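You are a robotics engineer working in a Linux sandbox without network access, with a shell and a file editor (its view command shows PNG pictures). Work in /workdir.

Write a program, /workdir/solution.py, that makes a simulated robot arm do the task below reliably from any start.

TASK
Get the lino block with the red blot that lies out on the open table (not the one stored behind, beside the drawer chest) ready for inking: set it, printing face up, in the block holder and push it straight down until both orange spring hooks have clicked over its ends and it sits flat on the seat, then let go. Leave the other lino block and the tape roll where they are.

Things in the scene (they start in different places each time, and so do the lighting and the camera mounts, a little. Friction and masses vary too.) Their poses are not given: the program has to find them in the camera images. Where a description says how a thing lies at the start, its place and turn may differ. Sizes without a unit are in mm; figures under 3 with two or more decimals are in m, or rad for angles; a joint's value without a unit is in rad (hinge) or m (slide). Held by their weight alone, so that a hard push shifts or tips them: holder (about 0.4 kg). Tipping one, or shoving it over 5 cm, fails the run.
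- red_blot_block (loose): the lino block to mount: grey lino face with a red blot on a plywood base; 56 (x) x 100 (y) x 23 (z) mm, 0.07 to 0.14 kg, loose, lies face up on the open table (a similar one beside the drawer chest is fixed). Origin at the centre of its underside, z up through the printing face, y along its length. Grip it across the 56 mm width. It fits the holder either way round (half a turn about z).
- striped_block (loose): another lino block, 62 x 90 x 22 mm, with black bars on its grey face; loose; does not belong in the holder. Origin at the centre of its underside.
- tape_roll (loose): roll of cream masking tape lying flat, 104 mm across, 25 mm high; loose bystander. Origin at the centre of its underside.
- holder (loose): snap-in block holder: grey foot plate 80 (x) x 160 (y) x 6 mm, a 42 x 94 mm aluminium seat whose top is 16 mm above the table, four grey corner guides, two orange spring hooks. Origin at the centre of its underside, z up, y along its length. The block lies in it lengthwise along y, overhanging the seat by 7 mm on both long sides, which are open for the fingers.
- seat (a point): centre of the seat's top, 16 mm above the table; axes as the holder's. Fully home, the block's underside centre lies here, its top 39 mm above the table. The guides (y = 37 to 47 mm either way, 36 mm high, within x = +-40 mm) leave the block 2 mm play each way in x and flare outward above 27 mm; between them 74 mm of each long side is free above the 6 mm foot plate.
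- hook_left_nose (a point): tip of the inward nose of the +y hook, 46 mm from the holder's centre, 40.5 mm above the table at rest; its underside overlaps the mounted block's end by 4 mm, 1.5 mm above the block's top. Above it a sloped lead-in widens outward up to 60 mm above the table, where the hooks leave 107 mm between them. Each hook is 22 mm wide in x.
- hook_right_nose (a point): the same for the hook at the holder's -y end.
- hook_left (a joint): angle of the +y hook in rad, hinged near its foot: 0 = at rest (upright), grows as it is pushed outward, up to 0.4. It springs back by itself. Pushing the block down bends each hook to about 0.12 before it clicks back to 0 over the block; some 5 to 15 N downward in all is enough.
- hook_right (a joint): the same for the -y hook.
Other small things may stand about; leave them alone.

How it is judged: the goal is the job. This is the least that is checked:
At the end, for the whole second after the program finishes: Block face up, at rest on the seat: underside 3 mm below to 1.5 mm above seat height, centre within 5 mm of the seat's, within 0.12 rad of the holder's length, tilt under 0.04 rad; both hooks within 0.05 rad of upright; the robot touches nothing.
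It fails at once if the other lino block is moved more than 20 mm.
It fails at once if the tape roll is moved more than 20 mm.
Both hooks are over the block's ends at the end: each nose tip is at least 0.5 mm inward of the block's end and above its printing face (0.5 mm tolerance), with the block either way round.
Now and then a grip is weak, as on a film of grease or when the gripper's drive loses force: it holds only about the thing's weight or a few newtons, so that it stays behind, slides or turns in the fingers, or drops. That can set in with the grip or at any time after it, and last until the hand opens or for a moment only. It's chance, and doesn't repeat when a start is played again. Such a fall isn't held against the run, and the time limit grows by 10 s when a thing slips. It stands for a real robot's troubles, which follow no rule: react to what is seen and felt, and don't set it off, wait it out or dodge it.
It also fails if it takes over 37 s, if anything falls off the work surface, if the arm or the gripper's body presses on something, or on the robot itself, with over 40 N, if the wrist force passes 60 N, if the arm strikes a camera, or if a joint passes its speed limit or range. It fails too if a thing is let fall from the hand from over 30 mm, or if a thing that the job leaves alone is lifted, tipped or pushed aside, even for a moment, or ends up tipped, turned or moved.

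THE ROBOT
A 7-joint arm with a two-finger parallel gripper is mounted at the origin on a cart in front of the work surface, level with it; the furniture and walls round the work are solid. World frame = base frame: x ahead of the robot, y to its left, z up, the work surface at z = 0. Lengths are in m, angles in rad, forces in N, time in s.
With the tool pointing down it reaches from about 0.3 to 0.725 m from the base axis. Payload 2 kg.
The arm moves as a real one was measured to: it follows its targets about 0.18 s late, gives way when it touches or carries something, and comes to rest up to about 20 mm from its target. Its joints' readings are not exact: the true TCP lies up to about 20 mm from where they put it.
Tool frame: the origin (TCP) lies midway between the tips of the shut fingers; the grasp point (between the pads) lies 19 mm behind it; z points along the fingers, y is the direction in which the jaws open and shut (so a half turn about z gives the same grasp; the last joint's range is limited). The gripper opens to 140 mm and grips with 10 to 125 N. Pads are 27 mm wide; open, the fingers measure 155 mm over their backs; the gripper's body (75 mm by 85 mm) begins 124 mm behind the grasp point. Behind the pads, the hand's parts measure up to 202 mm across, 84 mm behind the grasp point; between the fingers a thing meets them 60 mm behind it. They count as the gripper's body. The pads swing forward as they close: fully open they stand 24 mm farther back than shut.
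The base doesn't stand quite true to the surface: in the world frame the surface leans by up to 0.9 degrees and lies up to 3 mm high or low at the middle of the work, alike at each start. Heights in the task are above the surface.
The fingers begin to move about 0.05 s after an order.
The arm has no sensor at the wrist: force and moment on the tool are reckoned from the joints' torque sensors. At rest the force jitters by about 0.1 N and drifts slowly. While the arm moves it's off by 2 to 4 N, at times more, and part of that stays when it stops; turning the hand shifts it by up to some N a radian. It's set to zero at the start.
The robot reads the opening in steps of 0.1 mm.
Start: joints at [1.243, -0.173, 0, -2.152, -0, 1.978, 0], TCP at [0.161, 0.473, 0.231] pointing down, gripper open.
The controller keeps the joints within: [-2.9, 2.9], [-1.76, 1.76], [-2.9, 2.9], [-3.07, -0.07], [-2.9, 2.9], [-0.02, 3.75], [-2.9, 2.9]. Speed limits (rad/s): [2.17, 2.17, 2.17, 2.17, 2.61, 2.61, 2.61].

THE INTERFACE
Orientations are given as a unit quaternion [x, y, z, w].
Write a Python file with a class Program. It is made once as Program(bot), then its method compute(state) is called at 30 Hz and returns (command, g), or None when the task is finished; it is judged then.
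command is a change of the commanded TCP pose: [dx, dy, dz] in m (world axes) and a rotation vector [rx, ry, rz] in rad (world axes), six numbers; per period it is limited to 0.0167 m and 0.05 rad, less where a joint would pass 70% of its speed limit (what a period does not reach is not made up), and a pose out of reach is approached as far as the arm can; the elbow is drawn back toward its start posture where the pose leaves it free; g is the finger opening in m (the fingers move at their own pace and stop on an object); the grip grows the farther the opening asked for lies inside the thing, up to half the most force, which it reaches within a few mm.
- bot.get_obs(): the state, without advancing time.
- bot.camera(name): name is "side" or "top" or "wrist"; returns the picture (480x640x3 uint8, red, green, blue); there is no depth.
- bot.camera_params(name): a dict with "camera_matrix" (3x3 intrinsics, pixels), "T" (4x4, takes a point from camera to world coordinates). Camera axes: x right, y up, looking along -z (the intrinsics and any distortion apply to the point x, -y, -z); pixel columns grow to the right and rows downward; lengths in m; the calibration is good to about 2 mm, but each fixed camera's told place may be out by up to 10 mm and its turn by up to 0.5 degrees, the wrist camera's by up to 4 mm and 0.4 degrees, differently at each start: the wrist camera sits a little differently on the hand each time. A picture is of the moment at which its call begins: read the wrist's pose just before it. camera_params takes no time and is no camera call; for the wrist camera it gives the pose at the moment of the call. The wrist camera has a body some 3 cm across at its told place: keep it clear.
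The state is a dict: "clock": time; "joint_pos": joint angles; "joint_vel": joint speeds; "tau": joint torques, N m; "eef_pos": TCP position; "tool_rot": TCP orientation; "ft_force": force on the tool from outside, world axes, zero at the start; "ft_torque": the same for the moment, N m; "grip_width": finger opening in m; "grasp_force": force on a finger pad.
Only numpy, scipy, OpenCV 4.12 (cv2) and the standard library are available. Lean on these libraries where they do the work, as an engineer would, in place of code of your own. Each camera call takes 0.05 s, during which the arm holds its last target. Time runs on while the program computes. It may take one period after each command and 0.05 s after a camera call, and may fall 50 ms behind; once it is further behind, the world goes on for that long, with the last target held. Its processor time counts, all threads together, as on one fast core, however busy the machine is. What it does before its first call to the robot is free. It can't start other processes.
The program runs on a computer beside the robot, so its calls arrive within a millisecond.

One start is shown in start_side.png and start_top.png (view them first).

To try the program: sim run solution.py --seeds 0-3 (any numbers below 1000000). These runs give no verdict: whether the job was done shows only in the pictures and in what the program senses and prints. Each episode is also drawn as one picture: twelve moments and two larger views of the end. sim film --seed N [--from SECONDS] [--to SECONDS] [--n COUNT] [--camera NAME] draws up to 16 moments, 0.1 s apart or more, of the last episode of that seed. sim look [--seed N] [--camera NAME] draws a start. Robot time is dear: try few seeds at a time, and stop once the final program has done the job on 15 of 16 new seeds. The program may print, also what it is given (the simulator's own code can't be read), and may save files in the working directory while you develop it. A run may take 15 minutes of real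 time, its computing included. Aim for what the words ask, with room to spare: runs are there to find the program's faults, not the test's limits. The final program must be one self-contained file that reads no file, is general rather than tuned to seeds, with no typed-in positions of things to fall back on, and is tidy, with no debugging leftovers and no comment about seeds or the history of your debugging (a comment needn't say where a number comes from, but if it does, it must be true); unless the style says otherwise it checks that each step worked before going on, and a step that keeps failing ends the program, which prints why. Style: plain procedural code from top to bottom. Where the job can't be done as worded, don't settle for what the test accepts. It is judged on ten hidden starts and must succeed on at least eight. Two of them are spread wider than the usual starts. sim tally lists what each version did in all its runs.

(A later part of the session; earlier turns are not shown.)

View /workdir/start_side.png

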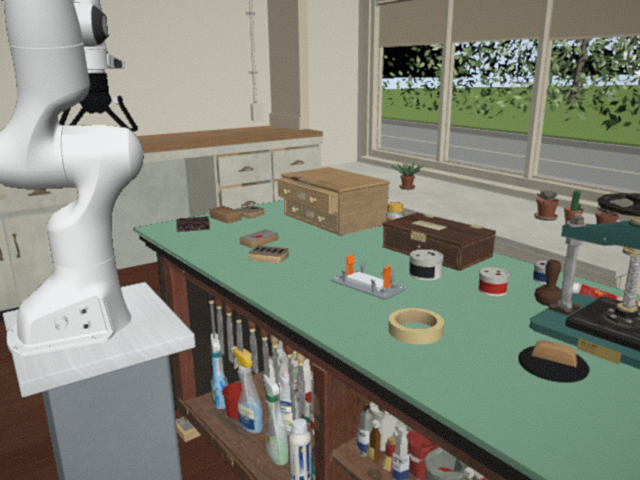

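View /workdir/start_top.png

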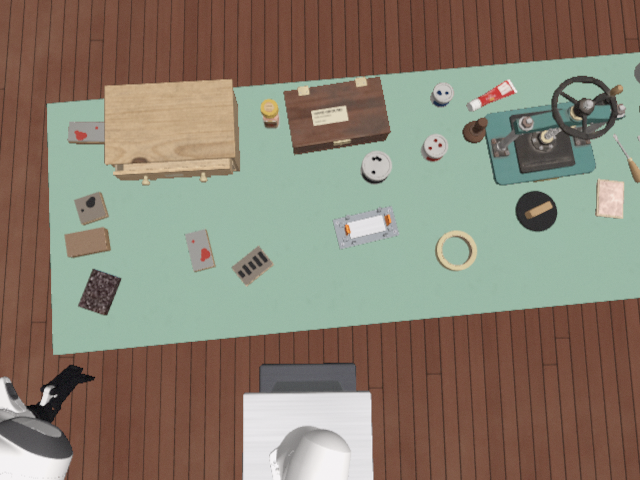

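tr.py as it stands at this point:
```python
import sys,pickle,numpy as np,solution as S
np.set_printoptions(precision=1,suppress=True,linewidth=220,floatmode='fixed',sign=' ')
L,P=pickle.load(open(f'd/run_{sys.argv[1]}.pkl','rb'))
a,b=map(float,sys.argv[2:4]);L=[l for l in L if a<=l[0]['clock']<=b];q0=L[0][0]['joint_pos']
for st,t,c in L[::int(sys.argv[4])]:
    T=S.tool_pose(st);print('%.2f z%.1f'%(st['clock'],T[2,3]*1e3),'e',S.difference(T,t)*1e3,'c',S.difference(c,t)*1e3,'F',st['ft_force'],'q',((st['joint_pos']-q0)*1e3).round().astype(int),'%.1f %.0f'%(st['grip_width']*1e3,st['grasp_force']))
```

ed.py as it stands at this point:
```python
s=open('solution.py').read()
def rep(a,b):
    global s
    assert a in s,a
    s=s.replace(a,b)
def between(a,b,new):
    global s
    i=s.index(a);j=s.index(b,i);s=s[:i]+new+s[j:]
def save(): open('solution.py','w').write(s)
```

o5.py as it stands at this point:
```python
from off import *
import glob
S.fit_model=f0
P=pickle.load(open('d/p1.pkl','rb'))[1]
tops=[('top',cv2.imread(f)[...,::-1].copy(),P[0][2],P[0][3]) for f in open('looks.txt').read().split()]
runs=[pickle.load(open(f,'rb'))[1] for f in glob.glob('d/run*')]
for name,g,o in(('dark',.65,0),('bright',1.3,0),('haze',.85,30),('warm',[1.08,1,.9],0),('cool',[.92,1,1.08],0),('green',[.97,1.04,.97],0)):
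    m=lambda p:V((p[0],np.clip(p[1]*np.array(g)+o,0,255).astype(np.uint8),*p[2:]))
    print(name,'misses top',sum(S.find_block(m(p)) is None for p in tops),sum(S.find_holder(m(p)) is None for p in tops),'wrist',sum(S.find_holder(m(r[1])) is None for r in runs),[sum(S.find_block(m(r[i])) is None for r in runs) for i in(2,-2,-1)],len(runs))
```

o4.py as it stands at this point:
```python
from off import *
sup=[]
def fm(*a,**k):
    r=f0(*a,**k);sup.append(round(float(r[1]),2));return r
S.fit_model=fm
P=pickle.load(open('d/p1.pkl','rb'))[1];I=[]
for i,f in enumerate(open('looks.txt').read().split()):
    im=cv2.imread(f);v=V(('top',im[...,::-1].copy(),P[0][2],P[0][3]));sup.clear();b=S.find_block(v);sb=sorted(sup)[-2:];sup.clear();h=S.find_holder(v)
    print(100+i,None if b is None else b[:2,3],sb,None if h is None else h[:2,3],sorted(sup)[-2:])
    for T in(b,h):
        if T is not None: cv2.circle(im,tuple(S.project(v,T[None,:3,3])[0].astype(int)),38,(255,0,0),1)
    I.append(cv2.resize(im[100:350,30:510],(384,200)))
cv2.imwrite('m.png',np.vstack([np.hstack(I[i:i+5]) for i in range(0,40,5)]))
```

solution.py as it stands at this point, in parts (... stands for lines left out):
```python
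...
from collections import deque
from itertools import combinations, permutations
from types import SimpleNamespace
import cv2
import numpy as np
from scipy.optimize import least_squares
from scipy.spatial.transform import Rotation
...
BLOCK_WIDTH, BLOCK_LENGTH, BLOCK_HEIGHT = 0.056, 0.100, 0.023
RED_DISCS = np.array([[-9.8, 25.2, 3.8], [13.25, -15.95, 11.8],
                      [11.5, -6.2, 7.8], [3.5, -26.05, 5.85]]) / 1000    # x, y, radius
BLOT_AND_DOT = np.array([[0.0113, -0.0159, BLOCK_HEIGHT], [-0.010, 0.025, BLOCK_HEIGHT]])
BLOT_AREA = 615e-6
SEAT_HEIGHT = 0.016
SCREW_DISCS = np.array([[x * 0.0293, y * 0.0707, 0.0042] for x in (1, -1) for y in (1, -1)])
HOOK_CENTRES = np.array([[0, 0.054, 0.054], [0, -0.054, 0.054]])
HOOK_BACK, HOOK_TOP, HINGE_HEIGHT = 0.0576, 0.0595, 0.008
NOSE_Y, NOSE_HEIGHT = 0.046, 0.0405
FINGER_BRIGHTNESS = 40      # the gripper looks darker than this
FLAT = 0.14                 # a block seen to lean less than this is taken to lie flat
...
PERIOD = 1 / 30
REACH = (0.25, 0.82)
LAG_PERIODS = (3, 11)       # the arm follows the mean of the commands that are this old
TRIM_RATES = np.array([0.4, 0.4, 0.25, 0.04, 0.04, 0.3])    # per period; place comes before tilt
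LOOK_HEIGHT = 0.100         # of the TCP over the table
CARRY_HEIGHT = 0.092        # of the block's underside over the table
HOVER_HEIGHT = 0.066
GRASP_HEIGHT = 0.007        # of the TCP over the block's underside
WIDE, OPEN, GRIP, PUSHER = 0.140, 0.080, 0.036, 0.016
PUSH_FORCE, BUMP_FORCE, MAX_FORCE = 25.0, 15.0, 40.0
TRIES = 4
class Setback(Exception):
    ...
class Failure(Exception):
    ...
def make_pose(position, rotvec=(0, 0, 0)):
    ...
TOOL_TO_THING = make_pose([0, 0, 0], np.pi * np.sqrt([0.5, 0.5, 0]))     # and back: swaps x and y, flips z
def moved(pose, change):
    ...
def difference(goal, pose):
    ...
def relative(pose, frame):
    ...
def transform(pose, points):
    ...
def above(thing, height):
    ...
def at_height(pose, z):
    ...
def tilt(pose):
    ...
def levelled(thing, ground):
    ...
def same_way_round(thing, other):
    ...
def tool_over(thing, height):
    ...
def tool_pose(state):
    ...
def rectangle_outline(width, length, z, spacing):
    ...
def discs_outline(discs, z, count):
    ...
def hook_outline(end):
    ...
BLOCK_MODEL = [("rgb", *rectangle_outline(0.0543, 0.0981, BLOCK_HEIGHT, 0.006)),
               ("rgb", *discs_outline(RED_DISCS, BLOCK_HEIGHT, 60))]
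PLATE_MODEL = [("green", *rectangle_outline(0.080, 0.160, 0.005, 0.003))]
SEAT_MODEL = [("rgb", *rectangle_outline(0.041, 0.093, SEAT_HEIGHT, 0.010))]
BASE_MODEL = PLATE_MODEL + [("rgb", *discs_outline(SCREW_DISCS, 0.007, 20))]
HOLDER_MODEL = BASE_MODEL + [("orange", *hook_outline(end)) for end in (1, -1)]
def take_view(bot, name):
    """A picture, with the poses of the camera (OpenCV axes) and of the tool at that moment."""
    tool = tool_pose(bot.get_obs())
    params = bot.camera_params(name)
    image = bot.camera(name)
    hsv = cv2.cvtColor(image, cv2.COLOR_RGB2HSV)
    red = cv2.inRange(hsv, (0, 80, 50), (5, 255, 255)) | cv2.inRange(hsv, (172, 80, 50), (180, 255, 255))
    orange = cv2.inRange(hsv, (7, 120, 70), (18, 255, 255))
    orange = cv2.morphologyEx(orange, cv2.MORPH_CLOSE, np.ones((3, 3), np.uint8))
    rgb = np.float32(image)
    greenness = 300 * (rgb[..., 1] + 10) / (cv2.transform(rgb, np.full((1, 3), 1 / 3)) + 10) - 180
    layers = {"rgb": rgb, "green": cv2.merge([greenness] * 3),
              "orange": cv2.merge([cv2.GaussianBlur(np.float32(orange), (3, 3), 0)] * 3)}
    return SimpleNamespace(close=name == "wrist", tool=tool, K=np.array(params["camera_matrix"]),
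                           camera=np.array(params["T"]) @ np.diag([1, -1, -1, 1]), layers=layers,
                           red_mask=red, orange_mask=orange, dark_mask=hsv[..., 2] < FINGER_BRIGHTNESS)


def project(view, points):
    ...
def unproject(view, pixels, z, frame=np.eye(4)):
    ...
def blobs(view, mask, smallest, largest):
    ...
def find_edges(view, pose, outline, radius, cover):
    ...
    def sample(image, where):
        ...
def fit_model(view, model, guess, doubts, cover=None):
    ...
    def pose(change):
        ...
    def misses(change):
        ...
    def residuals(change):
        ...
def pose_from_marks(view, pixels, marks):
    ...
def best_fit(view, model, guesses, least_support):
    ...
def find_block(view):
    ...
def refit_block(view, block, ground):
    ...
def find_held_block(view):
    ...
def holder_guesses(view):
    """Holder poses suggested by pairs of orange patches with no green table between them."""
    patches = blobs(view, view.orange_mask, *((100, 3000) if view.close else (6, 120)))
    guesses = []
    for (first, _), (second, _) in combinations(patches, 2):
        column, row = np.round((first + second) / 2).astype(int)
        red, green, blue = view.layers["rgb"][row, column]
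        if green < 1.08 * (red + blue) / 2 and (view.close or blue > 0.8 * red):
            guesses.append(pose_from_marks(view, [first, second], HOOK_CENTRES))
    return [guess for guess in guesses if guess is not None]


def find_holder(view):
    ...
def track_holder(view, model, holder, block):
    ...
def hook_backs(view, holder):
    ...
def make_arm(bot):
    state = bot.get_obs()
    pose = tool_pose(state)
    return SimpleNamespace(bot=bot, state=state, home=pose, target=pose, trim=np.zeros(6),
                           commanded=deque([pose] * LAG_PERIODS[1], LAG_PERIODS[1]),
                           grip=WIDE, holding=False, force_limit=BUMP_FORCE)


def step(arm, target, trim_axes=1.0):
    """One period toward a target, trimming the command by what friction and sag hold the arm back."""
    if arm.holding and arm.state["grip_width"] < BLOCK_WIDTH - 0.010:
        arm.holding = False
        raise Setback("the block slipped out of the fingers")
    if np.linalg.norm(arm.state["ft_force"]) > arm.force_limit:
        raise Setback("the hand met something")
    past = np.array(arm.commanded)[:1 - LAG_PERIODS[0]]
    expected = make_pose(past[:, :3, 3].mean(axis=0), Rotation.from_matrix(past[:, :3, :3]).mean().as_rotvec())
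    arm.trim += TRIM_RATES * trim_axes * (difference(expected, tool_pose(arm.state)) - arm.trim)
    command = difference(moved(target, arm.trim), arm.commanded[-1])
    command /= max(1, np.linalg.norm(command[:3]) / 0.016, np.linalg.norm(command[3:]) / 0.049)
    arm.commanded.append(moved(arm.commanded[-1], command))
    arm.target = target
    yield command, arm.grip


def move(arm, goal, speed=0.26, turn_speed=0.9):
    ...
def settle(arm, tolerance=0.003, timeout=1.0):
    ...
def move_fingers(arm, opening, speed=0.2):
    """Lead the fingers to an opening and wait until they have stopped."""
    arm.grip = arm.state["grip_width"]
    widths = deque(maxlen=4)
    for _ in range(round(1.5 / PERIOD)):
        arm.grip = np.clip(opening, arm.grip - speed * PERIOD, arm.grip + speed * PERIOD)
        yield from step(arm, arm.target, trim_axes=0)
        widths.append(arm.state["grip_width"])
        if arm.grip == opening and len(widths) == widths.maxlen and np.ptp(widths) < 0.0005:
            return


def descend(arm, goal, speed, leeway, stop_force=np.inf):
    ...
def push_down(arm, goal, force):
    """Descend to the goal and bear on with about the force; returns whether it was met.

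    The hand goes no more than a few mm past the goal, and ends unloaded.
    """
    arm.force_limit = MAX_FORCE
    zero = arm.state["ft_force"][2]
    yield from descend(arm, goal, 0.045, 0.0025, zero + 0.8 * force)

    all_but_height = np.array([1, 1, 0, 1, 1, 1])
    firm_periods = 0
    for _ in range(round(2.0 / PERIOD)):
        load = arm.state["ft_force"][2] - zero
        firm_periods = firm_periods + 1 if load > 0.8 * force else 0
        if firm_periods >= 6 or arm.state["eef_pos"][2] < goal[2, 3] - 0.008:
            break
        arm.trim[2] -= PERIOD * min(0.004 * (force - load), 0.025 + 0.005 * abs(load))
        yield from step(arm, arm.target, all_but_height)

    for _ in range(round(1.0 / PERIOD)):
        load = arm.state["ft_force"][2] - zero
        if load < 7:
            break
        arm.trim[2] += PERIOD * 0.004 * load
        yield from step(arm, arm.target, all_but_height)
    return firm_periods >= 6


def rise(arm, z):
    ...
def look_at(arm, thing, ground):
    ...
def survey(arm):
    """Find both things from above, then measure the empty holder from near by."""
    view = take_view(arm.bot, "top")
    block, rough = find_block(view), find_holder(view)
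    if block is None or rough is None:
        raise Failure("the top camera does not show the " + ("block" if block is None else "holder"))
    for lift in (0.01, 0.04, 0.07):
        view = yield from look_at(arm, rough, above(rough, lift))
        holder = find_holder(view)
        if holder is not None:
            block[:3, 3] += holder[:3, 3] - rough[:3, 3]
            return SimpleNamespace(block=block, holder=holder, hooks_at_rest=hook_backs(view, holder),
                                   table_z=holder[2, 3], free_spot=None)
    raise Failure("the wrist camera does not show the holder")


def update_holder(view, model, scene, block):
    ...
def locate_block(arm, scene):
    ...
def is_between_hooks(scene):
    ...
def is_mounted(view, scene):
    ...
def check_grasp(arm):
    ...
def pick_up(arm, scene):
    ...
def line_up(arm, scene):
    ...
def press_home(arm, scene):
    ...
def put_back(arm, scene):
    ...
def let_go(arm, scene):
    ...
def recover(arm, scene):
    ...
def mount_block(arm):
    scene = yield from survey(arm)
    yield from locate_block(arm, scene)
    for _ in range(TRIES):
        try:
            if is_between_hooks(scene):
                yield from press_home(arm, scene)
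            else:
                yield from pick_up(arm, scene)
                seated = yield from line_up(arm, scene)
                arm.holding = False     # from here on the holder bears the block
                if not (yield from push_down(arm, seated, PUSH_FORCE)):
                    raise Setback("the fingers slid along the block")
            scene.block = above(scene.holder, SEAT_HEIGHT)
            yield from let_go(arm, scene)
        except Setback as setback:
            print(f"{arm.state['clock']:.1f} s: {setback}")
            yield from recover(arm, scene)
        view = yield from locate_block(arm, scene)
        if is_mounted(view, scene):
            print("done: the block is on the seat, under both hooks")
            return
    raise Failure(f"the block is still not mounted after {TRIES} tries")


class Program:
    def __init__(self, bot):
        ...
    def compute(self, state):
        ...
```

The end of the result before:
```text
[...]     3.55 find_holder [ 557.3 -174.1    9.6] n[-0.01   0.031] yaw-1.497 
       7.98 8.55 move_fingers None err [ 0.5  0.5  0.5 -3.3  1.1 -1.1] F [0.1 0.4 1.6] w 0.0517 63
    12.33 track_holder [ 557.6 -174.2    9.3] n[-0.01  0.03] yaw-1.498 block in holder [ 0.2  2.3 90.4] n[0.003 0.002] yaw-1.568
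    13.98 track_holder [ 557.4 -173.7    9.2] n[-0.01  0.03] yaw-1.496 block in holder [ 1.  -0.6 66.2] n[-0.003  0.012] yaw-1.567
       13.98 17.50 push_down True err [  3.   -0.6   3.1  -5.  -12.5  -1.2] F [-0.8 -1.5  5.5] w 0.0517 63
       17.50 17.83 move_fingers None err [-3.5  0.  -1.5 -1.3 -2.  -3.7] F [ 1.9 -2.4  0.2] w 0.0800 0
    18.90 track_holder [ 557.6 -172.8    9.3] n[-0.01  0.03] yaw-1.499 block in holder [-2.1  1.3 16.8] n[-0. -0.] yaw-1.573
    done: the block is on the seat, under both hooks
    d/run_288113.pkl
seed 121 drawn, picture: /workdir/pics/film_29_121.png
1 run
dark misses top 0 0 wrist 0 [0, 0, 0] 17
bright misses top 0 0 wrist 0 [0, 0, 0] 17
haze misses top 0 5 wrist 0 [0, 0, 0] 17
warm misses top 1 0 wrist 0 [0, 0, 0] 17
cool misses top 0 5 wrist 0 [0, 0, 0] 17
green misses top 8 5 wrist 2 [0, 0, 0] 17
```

```bash
cd /workdir; python3 tr.py 316184 7.4 8.2 2 | cut -c1-12,95-; python3 - <<'E'
from ed import *
rep("(0, 80, 50), (5, 255, 255)","(0, 70, 50), (8, 255, 255)");rep("(172, 80, 50)","(170, 70, 50)")
rep('''    orange = cv2.inRange(hsv, (7, 120, 70), (18, 255, 255))''','''    orange = cv2.inRange(hsv, (7, 120 if close else 90, 70), (19, 255, 255))''')
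rep('''    hsv = cv2.cvtColor''','''    close = name == "wrist"\n    hsv = cv2.cvtColor''');rep('close=name == "wrist"',"close=close")
rep("green < 1.08 *","green < 1.12 *")
rep("    all_but_height = np.array([1, 1, 0, 1, 1, 1])\n","")
rep("step(arm, arm.target, all_but_height)","step(arm, arm.target, trimming=False)");rep("trim_axes=0","trimming=False");rep("trim_axes=1.0","trimming=True")
rep("    arm.trim += TRIM_RATES * trim_axes * (","    if trimming:\n        arm.trim += TRIM_RATES * (")
rep('''    view = take_view(arm.bot, "top")
    block, rough = find_block(view), find_holder(view)
    if block is None or rough is None:
''','''    for _ in range(TRIES):
        view = take_view(arm.bot, "top")
        block, rough = find_block(view), find_holder(view)
        if block is not None and rough is not None:
            break
    else:
''')
save()
E
python3 o5.py; python3 o4.py | awk '{print $NF}' | tr '\n' ' '; cat solution.py
```

```text
7.42 z14.5 e0.2  3.0] q [ 0  0  0  0  0  0  0] 51.8 63
7.48 z14.5 e0.4  3.3] q [ 0  0  0  0  0  0  0] 51.8 63
7.55 z14.4 e0.4  0.2] q [ 0  0  0  0  0  0  0] 54.0 20
7.62 z14.3 e0.3  0.5] q [ 0  0  0  0  0  0  0] 54.6 6
7.68 z14.3 e-0.8 -0.2  0.5] q [ 0  0  0  0  0  0  0] 54.8 5
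7.75 z14.4 e-0.8 -0.1  0.1] q [ 0  0  0  0  0  0  0] 54.8 5
7.82 z15.4 e-1.0 -0.5 -2.2] q [ 0 -1  0  0  0  0  0] 54.8 5
7.88 z18.6 e-1.2  0.5 -3.1] q [ 0 -6  0  0  0  0  0] 54.8 4
7.95 z24.9 e-1.6  1.1 -3.2] q [  0 -15   0   1   0  -2   0] 54.8 3
8.02 z34.5 e-2.9  1.4 -2.5] q [  0 -29   0   5   0 -14   0] 38.4 0
8.08 z47.1 e-0.7  0.3 -0.8] q [  0 -47   0  10   0 -36   0] 38.4 0
8.15 z61.1 e-1.0 -0.6 -0.9] q [  0 -68   0  14   0 -60   0] 53.4 0
dark misses top 0 0 wrist 0 [0, 0, 0] 17
bright misses top 0 0 wrist 0 [0, 0, 0] 17
haze misses top 0 0 wrist 0 [0, 0, 0] 17
warm misses top 0 0 wrist 0 [0, 0, 0] 17
cool misses top 0 0 wrist 0 [0, 0, 0] 17
green misses top 0 0 wrist 0 [0, 0, 0] 17
[0.96] [0.83] [0.99] [0.99] [0.96] [0.99] [0.95] [1.0] [0.97] 0.96] [0.98] [1.0] [1.0] [0.87] [0.97] [1.0] 0.98] [1.0] [0.83] [0.87] [0.99] 0.68] [0.98] [0.97] 0.99] [0.97] [0.97] [0.98] [0.98] [0.98] [0.97] [0.97] [0.95] [0.82] [0.99] [0.83] [0.91] [0.96] [0.98] [0.91] """Mount the red-blot lino block in the snap-in holder.

The top camera finds both things roughly. The wrist camera then measures them by fitting their
outlines, so that the errors of the arm and of the camera mount cancel between block and holder.
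Poses are 4x4 matrices in the world as the arm's own readings put it; units are m, rad, N and s.
The steps that move the arm are generators that yield one command per control period.
"""
from collections import deque
from itertools import combinations, permutations
from types import SimpleNamespace

import cv2
import numpy as np
from scipy.optimize import least_squares
from scipy.spatial.transform import Rotation

cv2.setNumThreads(1)

# Shapes, each in its thing's own frame.
BLOCK_WIDTH, BLOCK_LENGTH, BLOCK_HEIGHT = 0.056, 0.100, 0.023
RED_DISCS = np.array([[-9.8, 25.2, 3.8], [13.25, -15.95, 11.8],
                      [11.5, -6.2, 7.8], [3.5, -26.05, 5.85]]) / 1000    # x, y, radius
BLOT_AND_DOT = np.array([[0.0113, -0.0159, BLOCK_HEIGHT], [-0.010, 0.025, BLOCK_HEIGHT]])
BLOT_AREA = 615e-6
SEAT_HEIGHT = 0.016
SCREW_DISCS = np.array([[x * 0.0293, y * 0.0707, 0.0042] for x in (1, -1) for y in (1, -1)])
HOOK_CENTRES = np.array([[0, 0.054, 0.054], [0, -0.054, 0.054]])
HOOK_BACK, HOOK_TOP, HINGE_HEIGHT = 0.0576, 0.0595, 0.008
NOSE_Y, NOSE_HEIGHT = 0.046, 0.0405
FINGER_BRIGHTNESS = 40      # the gripper looks darker than this
FLAT = 0.14                 # a block seen to lean less than this is taken to lie flat

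# Motion.
PERIOD = 1 / 30
REACH = (0.25, 0.82)
LAG_PERIODS = (3, 11)       # the arm follows the mean of the commands that are this old
TRIM_RATES = np.array([0.4, 0.4, 0.25, 0.04, 0.04, 0.3])    # per period; place comes before tilt
LOOK_HEIGHT = 0.100         # of the TCP over the table
CARRY_HEIGHT = 0.092        # of the block's underside over the table
HOVER_HEIGHT = 0.066
GRASP_HEIGHT = 0.007        # of the TCP over the block's underside
WIDE, OPEN, GRIP, PUSHER = 0.140, 0.080, 0.036, 0.016
PUSH_FORCE, BUMP_FORCE, MAX_FORCE = 25.0, 15.0, 40.0
TRIES = 4


class Setback(Exception):
    """A step went wrong in a way that another try may mend."""


class Failure(Exception):
    """The job cannot go on."""


# ---------------------------------------------------------------- poses

def make_pose(position, rotvec=(0, 0, 0)):
    pose = np.eye(4)
    pose[:3, :3] = cv2.Rodrigues(np.array(rotvec, float))[0]
    pose[:3, 3] = position
    return pose


TOOL_TO_THING = make_pose([0, 0, 0], np.pi * np.sqrt([0.5, 0.5, 0]))     # and back: swaps x and y, flips z


def moved(pose, change):
    """The pose shifted by change[:3] and turned about its origin by change[3:], in world axes."""
    result = make_pose(pose[:3, 3] + change[:3], change[3:])
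    result[:3, :3] = result[:3, :3] @ pose[:3, :3]
    return result


def difference(goal, pose):
    """The change that takes pose to goal."""
    turn = Rotation.from_matrix(goal[:3, :3] @ pose[:3, :3].T)
    return np.r_[goal[:3, 3] - pose[:3, 3], turn.as_rotvec()]


def relative(pose, frame):
    return np.linalg.solve(frame, pose)


def transform(pose, points):
    return points @ pose[:3, :3].T + pose[:3, 3]


def above(thing, height):
    return thing @ make_pose([0, 0, height])


def at_height(pose, z):
    result = pose.copy()
    result[2, 3] = z
    return result


def tilt(pose):
    return np.arccos(min(1.0, abs(pose[2, 2])))


def levelled(thing, ground):
    """The thing's pose, turned about its origin to lie parallel to the ground frame."""
    turn = Rotation.align_vectors(ground[None, :3, 2], thing[None, :3, 2])[0]
    return moved(thing, np.r_[0, 0, 0, turn.as_rotvec()])


def same_way_round(thing, other):
    """The thing's pose, given a half turn if its length points against the other's."""
    return thing if thing[:3, 1] @ other[:3, 1] > 0 else thing @ make_pose([0, 0, 0], [0, 0, np.pi])


def tool_over(thing, height):
    """Tool pose over a thing, jaws across its width, the way round that suits the last joint."""
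    tool = above(thing, height) @ TOOL_TO_THING
    heading = np.arctan2(thing[1, 3], thing[0, 3]) + 0.9
    if tool[:2, 0] @ [np.cos(heading), np.sin(heading)] < 0:
        tool = tool @ make_pose([0, 0, 0], [0, 0, np.pi])
    return tool


def tool_pose(state):
    return make_pose(state["eef_pos"], Rotation.from_quat(state["tool_rot"]).as_rotvec())


# ---------------------------------------------------------------- vision

def rectangle_outline(width, length, z, spacing):
    """Points along a rectangle's sides, and their outward normals."""
    points, normals = [], []
    for sign in (1, -1):
        for y in np.linspace(-1, 1, round(length / spacing)) * (length / 2 - 0.004):
            points.append([sign * width / 2, y, z])
            normals.append([sign, 0, 0])
        for x in np.linspace(-1, 1, round(width / spacing)) * (width / 2 - 0.004):
            points.append([x, sign * length / 2, z])
            normals.append([0, sign, 0])
    return np.array(points), np.array(normals, float)


def discs_outline(discs, z, count):
    """Points round a group of discs (x, y, radius), and their outward normals."""
    angles = np.linspace(0, 2 * np.pi, count, endpoint=False)
    normals = np.tile(np.c_[np.cos(angles), np.sin(angles), 0 * angles], (len(discs), 1))
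    owners = np.repeat(discs, count, axis=0)
    points = owners * [1, 1, 0] + owners[:, 2:] * normals + [0, 0, z]
    gaps = np.linalg.norm(points[:, None, :2] - discs[:, :2], axis=2) - discs[:, 2]
    outermost = gaps.min(axis=1) > -1e-6
    return points[outermost], normals[outermost]


def hook_outline(end):
    """Points along the back and the sides of an upright hook's top, and their outward normals."""
    points = [[x, HOOK_BACK, HOOK_TOP] for x in np.linspace(-0.008, 0.008, 16)]
    normals = [[0, 1, 0]] * len(points)
    for side in (1, -1):
        for y in np.linspace(HOOK_BACK - 0.003, HOOK_BACK - 0.0015, 8):
            points.append([side * 0.011, y, HOOK_TOP])
            normals.append([side, 0, 0])
    return np.array(points) * [1, end, 1], np.array(normals, float) * [1, end, 1]


# A model lists outlines, each with the layer of the picture that shows it best.
# The lino and the seat's flat top are a little smaller than the block and the seat.
BLOCK_MODEL = [("rgb", *rectangle_outline(0.0543, 0.0981, BLOCK_HEIGHT, 0.006)),
               ("rgb", *discs_outline(RED_DISCS, BLOCK_HEIGHT, 60))]
PLATE_MODEL = [("green", *rectangle_outline(0.080, 0.160, 0.005, 0.003))]
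SEAT_MODEL = [("rgb", *rectangle_outline(0.041, 0.093, SEAT_HEIGHT, 0.010))]
BASE_MODEL = PLATE_MODEL + [("rgb", *discs_outline(SCREW_DISCS, 0.007, 20))]
HOLDER_MODEL = BASE_MODEL + [("orange", *hook_outline(end)) for end in (1, -1)]


def take_view(bot, name):
    """A picture, with the poses of the camera (OpenCV axes) and of the tool at that moment."""
    tool = tool_pose(bot.get_obs())
    params = bot.camera_params(name)
    image = bot.camera(name)
    close = name == "wrist"
    hsv = cv2.cvtColor(image, cv2.COLOR_RGB2HSV)
    red = cv2.inRange(hsv, (0, 70, 50), (8, 255, 255)) | cv2.inRange(hsv, (170, 70, 50), (180, 255, 255))
    orange = cv2.inRange(hsv, (7, 120 if close else 90, 70), (19, 255, 255))
    orange = cv2.morphologyEx(orange, cv2.MORPH_CLOSE, np.ones((3, 3), np.uint8))
    rgb = np.float32(image)
    greenness = 300 * (rgb[..., 1] + 10) / (cv2.transform(rgb, np.full((1, 3), 1 / 3)) + 10) - 180
    layers = {"rgb": rgb, "green": cv2.merge([greenness] * 3),
              "orange": cv2.merge([cv2.GaussianBlur(np.float32(orange), (3, 3), 0)] * 3)}
    return SimpleNamespace(close=close, tool=tool, K=np.array(params["camera_matrix"]),
                           camera=np.array(params["T"]) @ np.diag([1, -1, -1, 1]), layers=layers,
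                           red_mask=red, orange_mask=orange, dark_mask=hsv[..., 2] < FINGER_BRIGHTNESS)


def project(view, points):
    rays = transform(np.linalg.inv(view.camera), points) @ view.K.T
    return rays[:, :2] / rays[:, 2:]


def unproject(view, pixels, z, frame=np.eye(4)):
    """Where the pixels' rays meet the plane at height z of a frame, in that frame."""
    camera = relative(view.camera, frame)
    rays = np.c_[pixels, np.ones(len(pixels))] @ (camera[:3, :3] @ np.linalg.inv(view.K)).T
    return camera[:3, 3] + rays * (z - camera[2, 3]) / rays[:, 2:]


def blobs(view, mask, smallest, largest):
    """(centre, area) of each patch of a mask that is in reach, with an area in the range (pixels)."""
    _, _, stats, centres = cv2.connectedComponentsWithStats(mask)
    areas = stats[:, cv2.CC_STAT_AREA]
    radii = np.linalg.norm(unproject(view, centres, BLOCK_HEIGHT)[:, :2], axis=1)
    keep = (smallest <= areas) & (areas <= largest) & (REACH[0] < radii) & (radii < REACH[1])
    return list(zip(centres[keep], areas[keep]))


def find_edges(view, pose, outline, radius, cover):
    """Search across an outline for the places where the colour inside it ends.

    Returns the model points that found an edge, the edges' pixels and the search directions.
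    Points that fall on the mask `cover` are left out.
    """
    layer, points, normals = outline
    picture = view.layers[layer]
    pixels = project(view, transform(pose, points))
    along = project(view, transform(pose, points + 1e-4 * np.cross([0, 0, 1], normals))) - pixels
    outward = along[:, ::-1] * [-1, 1] / np.linalg.norm(along, axis=1, keepdims=True)

    def sample(image, where):
        return cv2.remap(image, where.astype(np.float32), None, cv2.INTER_LINEAR)

    visible = ((pixels > radius) & (pixels < np.array(picture.shape[1::-1]) - radius)).all(axis=1)
    if cover is not None:
        visible &= sample(cover, pixels[None])[0] == 0
    if not visible.any():
        return points[visible], pixels[visible], outward[visible]

    offsets = np.arange(-radius - 2, radius + 2.1, 0.5)
    colours = sample(picture, pixels[:, None] + offsets[:, None] * outward[:, None])
    inset = project(view, transform(pose, points[visible] - 0.003 * normals[visible]))
    own_colour = np.median(sample(picture, inset[None])[0], axis=0)
    slope = np.linalg.norm(colours[:, 4:] - colours[:, :-4], axis=2)
    before, here, after = slope[:, 1:-3], slope[:, 2:-2], slope[:, 3:-1]
    mismatch = np.linalg.norm(colours[:, :-8] - own_colour, axis=2) / (1 + np.linalg.norm(own_colour))
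    finger = (colours[:, 8:].max(axis=2) < FINGER_BRIGHTNESS) & (layer == "rgb")
    is_edge = (here > 12) & (here >= before) & (here > after) & (mismatch < 0.14) & ~finger
    best = np.where(is_edge, np.abs(offsets[4:-4]), np.inf).argmin(axis=1)
    rows = np.flatnonzero(visible & is_edge.any(axis=1))
    before, here, after = (values[rows, best[rows]] for values in (before, here, after))
    shift = offsets[4:-4][best[rows]] + 0.25 * (before - after) / (before - 2 * here + after)
    return points[rows], pixels[rows] + shift[:, None] * outward[rows], outward[rows]


def fit_model(view, model, guess, doubts, cover=None):
    """Refine a pose by its outlines; also returns the share of them that the picture confirms.

    `doubts` says how far off the guess may be in height, in pitch (about x) and in roll (about y).
    """
    doubt = np.array([0.02, 0.02, *doubts, 0.2])

    def pose(change):
        return guess @ make_pose(change[:3], change[3:])

    def misses(change):
        return np.sum((project(view, transform(pose(change), points)) - edges) * outward, axis=1)

    def residuals(change):
        miss, scale = misses(change), radius / 3
        cauchy = scale * np.sign(miss) * np.sqrt(np.log1p((miss / scale) ** 2))
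        return np.concatenate([cauchy, change / doubt])

    best = np.zeros(6)
    for radius in (12, 6, 3, 2) if view.close else (4, 2):
        found = [find_edges(view, pose(best), outline, radius, cover) for outline in model]
        points, edges, outward = (np.vstack(column) for column in zip(*found))
        if len(points) < 20:
            return guess, 0.0
        best = least_squares(residuals, best, x_scale="jac", ftol=1e-3).x
    return pose(best), np.sum(np.abs(misses(best)) < 1) / sum(len(outline[1]) for outline in model)


def pose_from_marks(view, pixels, marks):
    """Level pose that puts two marks on their pixels, or None if their spacing does not suit.

    From near by the marks' spacing gives the height; from afar the thing is taken to be on the table.
    """
    span = marks[1] - marks[0]
    seen = unproject(view, pixels, marks[0, 2])
    scale = np.linalg.norm(span) / np.linalg.norm(seen[1] - seen[0])
    if not (0.45 if view.close else 0.8) < scale < 1.35:
        return None
    if view.close:
        seen = view.camera[:3, 3] + scale * (seen - view.camera[:3, 3])
    yaw = np.arctan2(*(seen[1] - seen[0])[1::-1]) - np.arctan2(*span[1::-1])
    return make_pose(seen.mean(axis=0), [0, 0, yaw]) @ make_pose(-marks.mean(axis=0))


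def best_fit(view, model, guesses, least_support):
    doubts = (0.05, 0.2, 0.2) if view.close else (0.002, 0.002, 0.002)
    best = None
    for guess in guesses:
        pose, support = fit_model(view, model, guess, doubts)
        if support > least_support:
            best, least_support = pose, support
        if support > 0.75:
            break
    return best


def find_block(view):
    """Pose of the red-blot block, or None. The stored one is told apart by being out of reach."""
    patches = blobs(view, view.red_mask, *((15, 5000) if view.close else (2, 200)))
    spacing = np.linalg.norm(BLOT_AND_DOT[1] - BLOT_AND_DOT[0]) / np.sqrt(BLOT_AREA)
    guesses = []
    for (blot, blot_area), (dot, dot_area) in permutations(patches, 2):
        if (4 * dot_area < blot_area < 60 * dot_area
                and 0.7 < np.linalg.norm(dot - blot) / np.sqrt(blot_area) / spacing < 1.4):
            guesses.append(pose_from_marks(view, [blot, dot], BLOT_AND_DOT))
< truncated lines 333-384 >
...))
    shifted = [levelled(at_height(same_way_round(guess, holder), holder[2, 3]), holder)
               for guess in holder_guesses(view) if np.linalg.norm(guess[:3, 3] - holder[:3, 3]) < 0.06]
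    fits = [fit_model(view, model, guess, (0.0005, 0.001, 0.001), cover) for guess in [holder] + shifted]
    pose, support = max(fits, key=lambda fit: fit[1])
    return pose if support > 0.12 else None


def hook_backs(view, holder):
    """How far the back of each hook's top lies from the holder's centre (+y first); nan if unseen."""
    rows, columns = np.nonzero(view.orange_mask)
    x, y, _ = unproject(view, np.c_[columns, rows], HOOK_TOP, holder).T
    backs = []
    for out in (y, -y):
        on_hook = out[(np.abs(x) < 0.010) & (out > 0.052) & (out < 0.078)]
        backs.append(np.percentile(on_hook, 95) if len(on_hook) > 30 else np.nan)
    return np.array(backs)


# ---------------------------------------------------------------- motion

def make_arm(bot):
    state = bot.get_obs()
    pose = tool_pose(state)
    return SimpleNamespace(bot=bot, state=state, home=pose, target=pose, trim=np.zeros(6),
                           commanded=deque([pose] * LAG_PERIODS[1], LAG_PERIODS[1]),
                           grip=WIDE, holding=False, force_limit=BUMP_FORCE)


def step(arm, target, trimming=True):
    """One period toward a target, trimming the command by what friction and sag hold the arm back."""
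    if arm.holding and arm.state["grip_width"] < BLOCK_WIDTH - 0.010:
        arm.holding = False
        raise Setback("the block slipped out of the fingers")
    if np.linalg.norm(arm.state["ft_force"]) > arm.force_limit:
        raise Setback("the hand met something")
    past = np.array(arm.commanded)[:1 - LAG_PERIODS[0]]
    expected = make_pose(past[:, :3, 3].mean(axis=0), Rotation.from_matrix(past[:, :3, :3]).mean().as_rotvec())
    if trimming:
        arm.trim += TRIM_RATES * (difference(expected, tool_pose(arm.state)) - arm.trim)
    command = difference(moved(target, arm.trim), arm.commanded[-1])
    command /= max(1, np.linalg.norm(command[:3]) / 0.016, np.linalg.norm(command[3:]) / 0.049)
    arm.commanded.append(moved(arm.commanded[-1], command))
    arm.target = target
    yield command, arm.grip


def move(arm, goal, speed=0.26, turn_speed=0.9):
    """Lead the target to the goal on a straight line, at the given mean speeds."""
    start = arm.target
    change = difference(goal, start)
    distance, angle = np.linalg.norm(change[:3]), np.linalg.norm(change[3:])
    duration = max(distance / speed, angle / turn_speed, np.sqrt(8 * distance), PERIOD)
    for u in np.linspace(0, 1, round(duration / PERIOD) + 1)[1:]:
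        yield from step(arm, moved(start, change * u * u * (3 - 2 * u)))


def settle(arm, tolerance=0.003, timeout=1.0):
    """Hold the target until the arm has all but stopped near it, or the time is up."""
    for _ in range(round(timeout / PERIOD)):
        before = tool_pose(arm.state)
        yield from step(arm, arm.target)
        now = tool_pose(arm.state)
        lever = np.repeat([1, 0.08], 3)
        if (np.linalg.norm(difference(arm.target, now) * lever) < tolerance
                and np.linalg.norm(difference(now, before) * lever) < tolerance / 6):
            return


def move_fingers(arm, opening, speed=0.2):
    """Lead the fingers to an opening and wait until they have stopped."""
    arm.grip = arm.state["grip_width"]
    widths = deque(maxlen=4)
    for _ in range(round(1.5 / PERIOD)):
        arm.grip = np.clip(opening, arm.grip - speed * PERIOD, arm.grip + speed * PERIOD)
        yield from step(arm, arm.target, trimming=False)
        widths.append(arm.state["grip_width"])
        if arm.grip == opening and len(widths) == widths.maxlen and np.ptp(widths) < 0.0005:
            return


def descend(arm, goal, speed, leeway, stop_force=np.inf):
    """Go down a straight line to the goal, slowing as the hand strays from it by the leeway."""
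    start = arm.target
    change = difference(goal, start)
    length = max(np.linalg.norm(change[:3]), 1e-6)
    done = 0.0
    while done < length and arm.state["ft_force"][2] < stop_force:
        off_line = np.linalg.norm(np.cross(arm.state["eef_pos"] - start[:3, 3], change[:3] / length))
        pace = min(1.5 - off_line / leeway, 0.3 + min(done, length - done) / (0.3 * speed))
        done = min(length, done + np.clip(pace, 0.25, 1) * speed * PERIOD)
        yield from step(arm, moved(start, change * done / length))


def push_down(arm, goal, force):
    """Descend to the goal and bear on with about the force; returns whether it was met.

    The hand goes no more than a few mm past the goal, and ends unloaded.
    """
    arm.force_limit = MAX_FORCE
    zero = arm.state["ft_force"][2]
    yield from descend(arm, goal, 0.045, 0.0025, zero + 0.8 * force)

    firm_periods = 0
    for _ in range(round(2.0 / PERIOD)):
        load = arm.state["ft_force"][2] - zero
        firm_periods = firm_periods + 1 if load > 0.8 * force else 0
        if firm_periods >= 6 or arm.state["eef_pos"][2] < goal[2, 3] - 0.008:
            break
        arm.trim[2] -= PERIOD * min(0.004 * (force - load), 0.025 + 0.005 * abs(load))
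        yield from step(arm, arm.target, trimming=False)

    for _ in range(round(1.0 / PERIOD)):
        load = arm.state["ft_force"][2] - zero
        if load < 7:
            break
        arm.trim[2] += PERIOD * 0.004 * load
        yield from step(arm, arm.target, trimming=False)
    return firm_periods >= 6


def rise(arm, z):
    """Go straight up from where the hand is to at least height z."""
    here = arm.target = tool_pose(arm.state)
    arm.trim = difference(arm.commanded[-1], here)
    yield from move(arm, at_height(here, max(z, here[2, 3])))


# ---------------------------------------------------------------- the job

def look_at(arm, thing, ground):
    """Picture a thing with the wrist camera, slightly askew so that no edge runs along the pixels."""
    spot = levelled(at_height(thing, ground[2, 3]), ground) @ make_pose([0, 0, 0], [0, 0, 0.07])
    yield from move(arm, tool_over(spot, LOOK_HEIGHT))
    yield from settle(arm, 0.007)
    return take_view(arm.bot, "wrist")


def survey(arm):
    """Find both things from above, then measure the empty holder from near by."""
    for _ in range(TRIES):
        view = take_view(arm.bot, "top")
        block, rough = find_block(view), find_holder(view)
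        if block is not None and rough is not None:
            break
    else:
        raise Failure("the top camera does not show the " + ("block" if block is None else "holder"))
    for lift in (0.01, 0.04, 0.07):
        view = yield from look_at(arm, rough, above(rough, lift))
        holder = find_holder(view)
        if holder is not None:
            block[:3, 3] += holder[:3, 3] - rough[:3, 3]
            return SimpleNamespace(block=block, holder=holder, hooks_at_rest=hook_backs(view, holder),
                                   table_z=holder[2, 3], free_spot=None)
    raise Failure("the wrist camera does not show the holder")


def update_holder(view, model, scene, block):
    holder = track_holder(view, model, scene.holder, block)
    if holder is not None:
        scene.holder = holder


def locate_block(arm, scene):
    """Measure the block from right above it, asking the top camera if it isn't where expected."""
    rough, misses = scene.block, 0
    for _ in range(5):
        block = None
        if rough is not None:
            view = yield from look_at(arm, rough, scene.holder)
            block = find_block(view)
        if block is None:
            misses += 1
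            if misses > 2:
                break
            if misses == 2:     # the arm may be hiding it
                yield from move(arm, arm.home)
                yield from settle(arm, 0.02)
            rough = find_block(take_view(arm.bot, "top"))
        elif np.linalg.norm(block[:2, 3] - rough[:2, 3]) > 0.035:
            rough = block
        else:
            scene.block = refit_block(view, block, scene.holder)
            if np.linalg.norm(block[:2, 3] - scene.holder[:2, 3]) < 0.1:
                update_holder(view, BASE_MODEL, scene, scene.block)
            return view
    raise Failure("the block is nowhere to be seen face up and in reach")


def is_between_hooks(scene):
    """Whether the block lies along the holder, down past the hooks' lead-ins."""
    block = relative(scene.block, scene.holder)
    return np.linalg.norm(block[:2, 3]) < 0.015 and abs(block[0, 1]) < 0.2 and block[2, 3] < NOSE_HEIGHT


def is_mounted(view, scene):
    """Whether the block lies flat on the seat with both hooks upright over its ends."""
    holder = scene.holder
    block = relative(scene.block, above(holder, SEAT_HEIGHT))
    hook_angles = (hook_backs(view, holder) - scene.hooks_at_rest) / (HOOK_TOP - HINGE_HEIGHT)
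    noses = NOSE_Y + np.maximum(hook_angles, 0) * (NOSE_HEIGHT - HINGE_HEIGHT)
    overlaps = BLOCK_LENGTH / 2 + block[1, 3] * np.array([1, -1]) - noses
    return (np.all(np.abs(block[:3, 3]) < 0.005) and tilt(block) < FLAT
            and np.all(hook_angles < 0.04) and np.all(overlaps > 0.0005))


def check_grasp(arm):
    """Make sure that the block sits well in the hand; returns the picture and the block's pose."""
    view = take_view(arm.bot, "wrist")
    block = find_held_block(view)
    if block is None:
        raise Setback("the block's face is not to be seen in the hand")
    grasp = relative(view.tool, block)
    if np.linalg.norm(grasp[:3, 3]) > BLOCK_LENGTH / 2:
        arm.holding = False
        raise Setback("the block has left the hand")
    if tilt(grasp) > 0.2 or abs(grasp[1, 3]) > 0.015 or grasp[2, 3] > 0.017:
        raise Setback("the block has shifted in the fingers")
    return view, block


def pick_up(arm, scene):
    """Grip the block across its width and lift it clear of the hooks' height."""
    block = scene.block
    arm.grip = OPEN
    yield from move(arm, tool_over(block, BLOCK_HEIGHT + 0.045))
    yield from descend(arm, tool_over(block, GRASP_HEIGHT), 0.08, 0.005)
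    yield from settle(arm, 0.003, 0.7)
    arm.force_limit = MAX_FORCE     # the pads swing forward as they close
    yield from move_fingers(arm, GRIP, speed=0.08)
    arm.force_limit = BUMP_FORCE
    if abs(arm.state["grip_width"] - BLOCK_WIDTH) > 0.008:
        raise Setback("the fingers did not close on the block's width")
    arm.holding = True
    if scene.free_spot is None:
        scene.free_spot = arm.target
    yield from rise(arm, scene.table_z + CARRY_HEIGHT + GRASP_HEIGHT)
    check_grasp(arm)


def line_up(arm, scene):
    """Bring the held block just over the hooks; returns the tool pose that would seat it."""
    yield from move(arm, tool_over(scene.holder, CARRY_HEIGHT + GRASP_HEIGHT))
    yield from settle(arm, 0.004)
    for tolerance in (0.001, 0.0015, 0.0015, 0.002, 0.0025):
        view, block = check_grasp(arm)
        grasp = relative(view.tool, block)
        update_holder(view, HOLDER_MODEL, scene, block)
        base = same_way_round(scene.holder, block)
        error = difference(relative(block, above(base, HOVER_HEIGHT)), np.eye(4))
        hover = above(base, HOVER_HEIGHT) @ grasp
        if np.all(np.abs(error) < tolerance * np.array([1.3, 1, 3, 20, 20, 15])):
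            arm.target = hover
            return at_height(hover, hover[2, 3] - HOVER_HEIGHT + SEAT_HEIGHT)
        yield from move(arm, at_height(hover, arm.target[2, 3]))
        yield from descend(arm, hover, 0.05, 0.004)
        yield from settle(arm, 0.002, 0.6)
    raise Setback("the block could not be lined up with the holder")


def press_home(arm, scene):
    """Push a block that is caught between the hooks down with the fingertips, toward its high end."""
    slope = relative(scene.block, scene.holder)
    toward_high_end = np.clip(0.3 * slope[2, 1] * slope[1, 1], -0.018, 0.018)
    spot = scene.holder @ make_pose([0, toward_high_end, 0])
    arm.grip = PUSHER
    yield from move(arm, tool_over(spot, HOOK_TOP + BLOCK_HEIGHT))
    yield from settle(arm)
    if not (yield from push_down(arm, tool_over(spot, SEAT_HEIGHT + BLOCK_HEIGHT - 0.002), PUSH_FORCE)):
        raise Setback("the fingertips did not meet the block")


def put_back(arm, scene):
    """Set a badly held block down where it first lay, so that it can be gripped afresh."""
    carry_z = scene.table_z + LOOK_HEIGHT + BLOCK_HEIGHT
    yield from rise(arm, carry_z)
    arm.force_limit = BUMP_FORCE
    yield from move(arm, at_height(scene.free_spot, carry_z))
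    yield from move(arm, above(scene.free_spot, -BLOCK_LENGTH / 2))
    yield from push_down(arm, scene.free_spot, 10.0)


def let_go(arm, scene):
    """Open the fingers, unless their tips rest on the block, and withdraw upward."""
    arm.holding = False
    arm.force_limit = np.inf
    if arm.grip != PUSHER:
        yield from move_fingers(arm, OPEN)
    yield from rise(arm, scene.table_z + LOOK_HEIGHT)
    arm.force_limit = BUMP_FORCE
    arm.grip = WIDE


def recover(arm, scene):
    """Empty the hand safely after a setback; the block is then looked for below it."""
    arm.force_limit = np.inf
    if arm.holding:
        try:
            yield from put_back(arm, scene)
        except Setback as setback:
            print("while setting the block down,", setback)
            if arm.holding:
                raise Failure("there is no safe way to set the block down")
    scene.block = tool_pose(arm.state) @ TOOL_TO_THING
    yield from let_go(arm, scene)


def mount_block(arm):
    scene = yield from survey(arm)
    yield from locate_block(arm, scene)
    for _ in range(TRIES):
        try:
            if is_between_hooks(scene):
                yield from press_home(arm, scene)
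            else:
                yield from pick_up(arm, scene)
                seated = yield from line_up(arm, scene)
                arm.holding = False     # from here on the holder bears the block
                if not (yield from push_down(arm, seated, PUSH_FORCE)):
                    raise Setback("the fingers slid along the block")
            scene.block = above(scene.holder, SEAT_HEIGHT)
            yield from let_go(arm, scene)
        except Setback as setback:
            print(f"{arm.state['clock']:.1f} s: {setback}")
            yield from recover(arm, scene)
        view = yield from locate_block(arm, scene)
        if is_mounted(view, scene):
            print("done: the block is on the seat, under both hooks")
            return
    raise Failure(f"the block is still not mounted after {TRIES} tries")


class Program:
    def __init__(self, bot):
        self.arm = make_arm(bot)
        self.commands = mount_block(self.arm)

    def compute(self, state):
        self.arm.state = state
        try:
            return next(self.commands, None)
        except (Failure, Setback) as reason:
            print("giving up:", reason)
            return None
```

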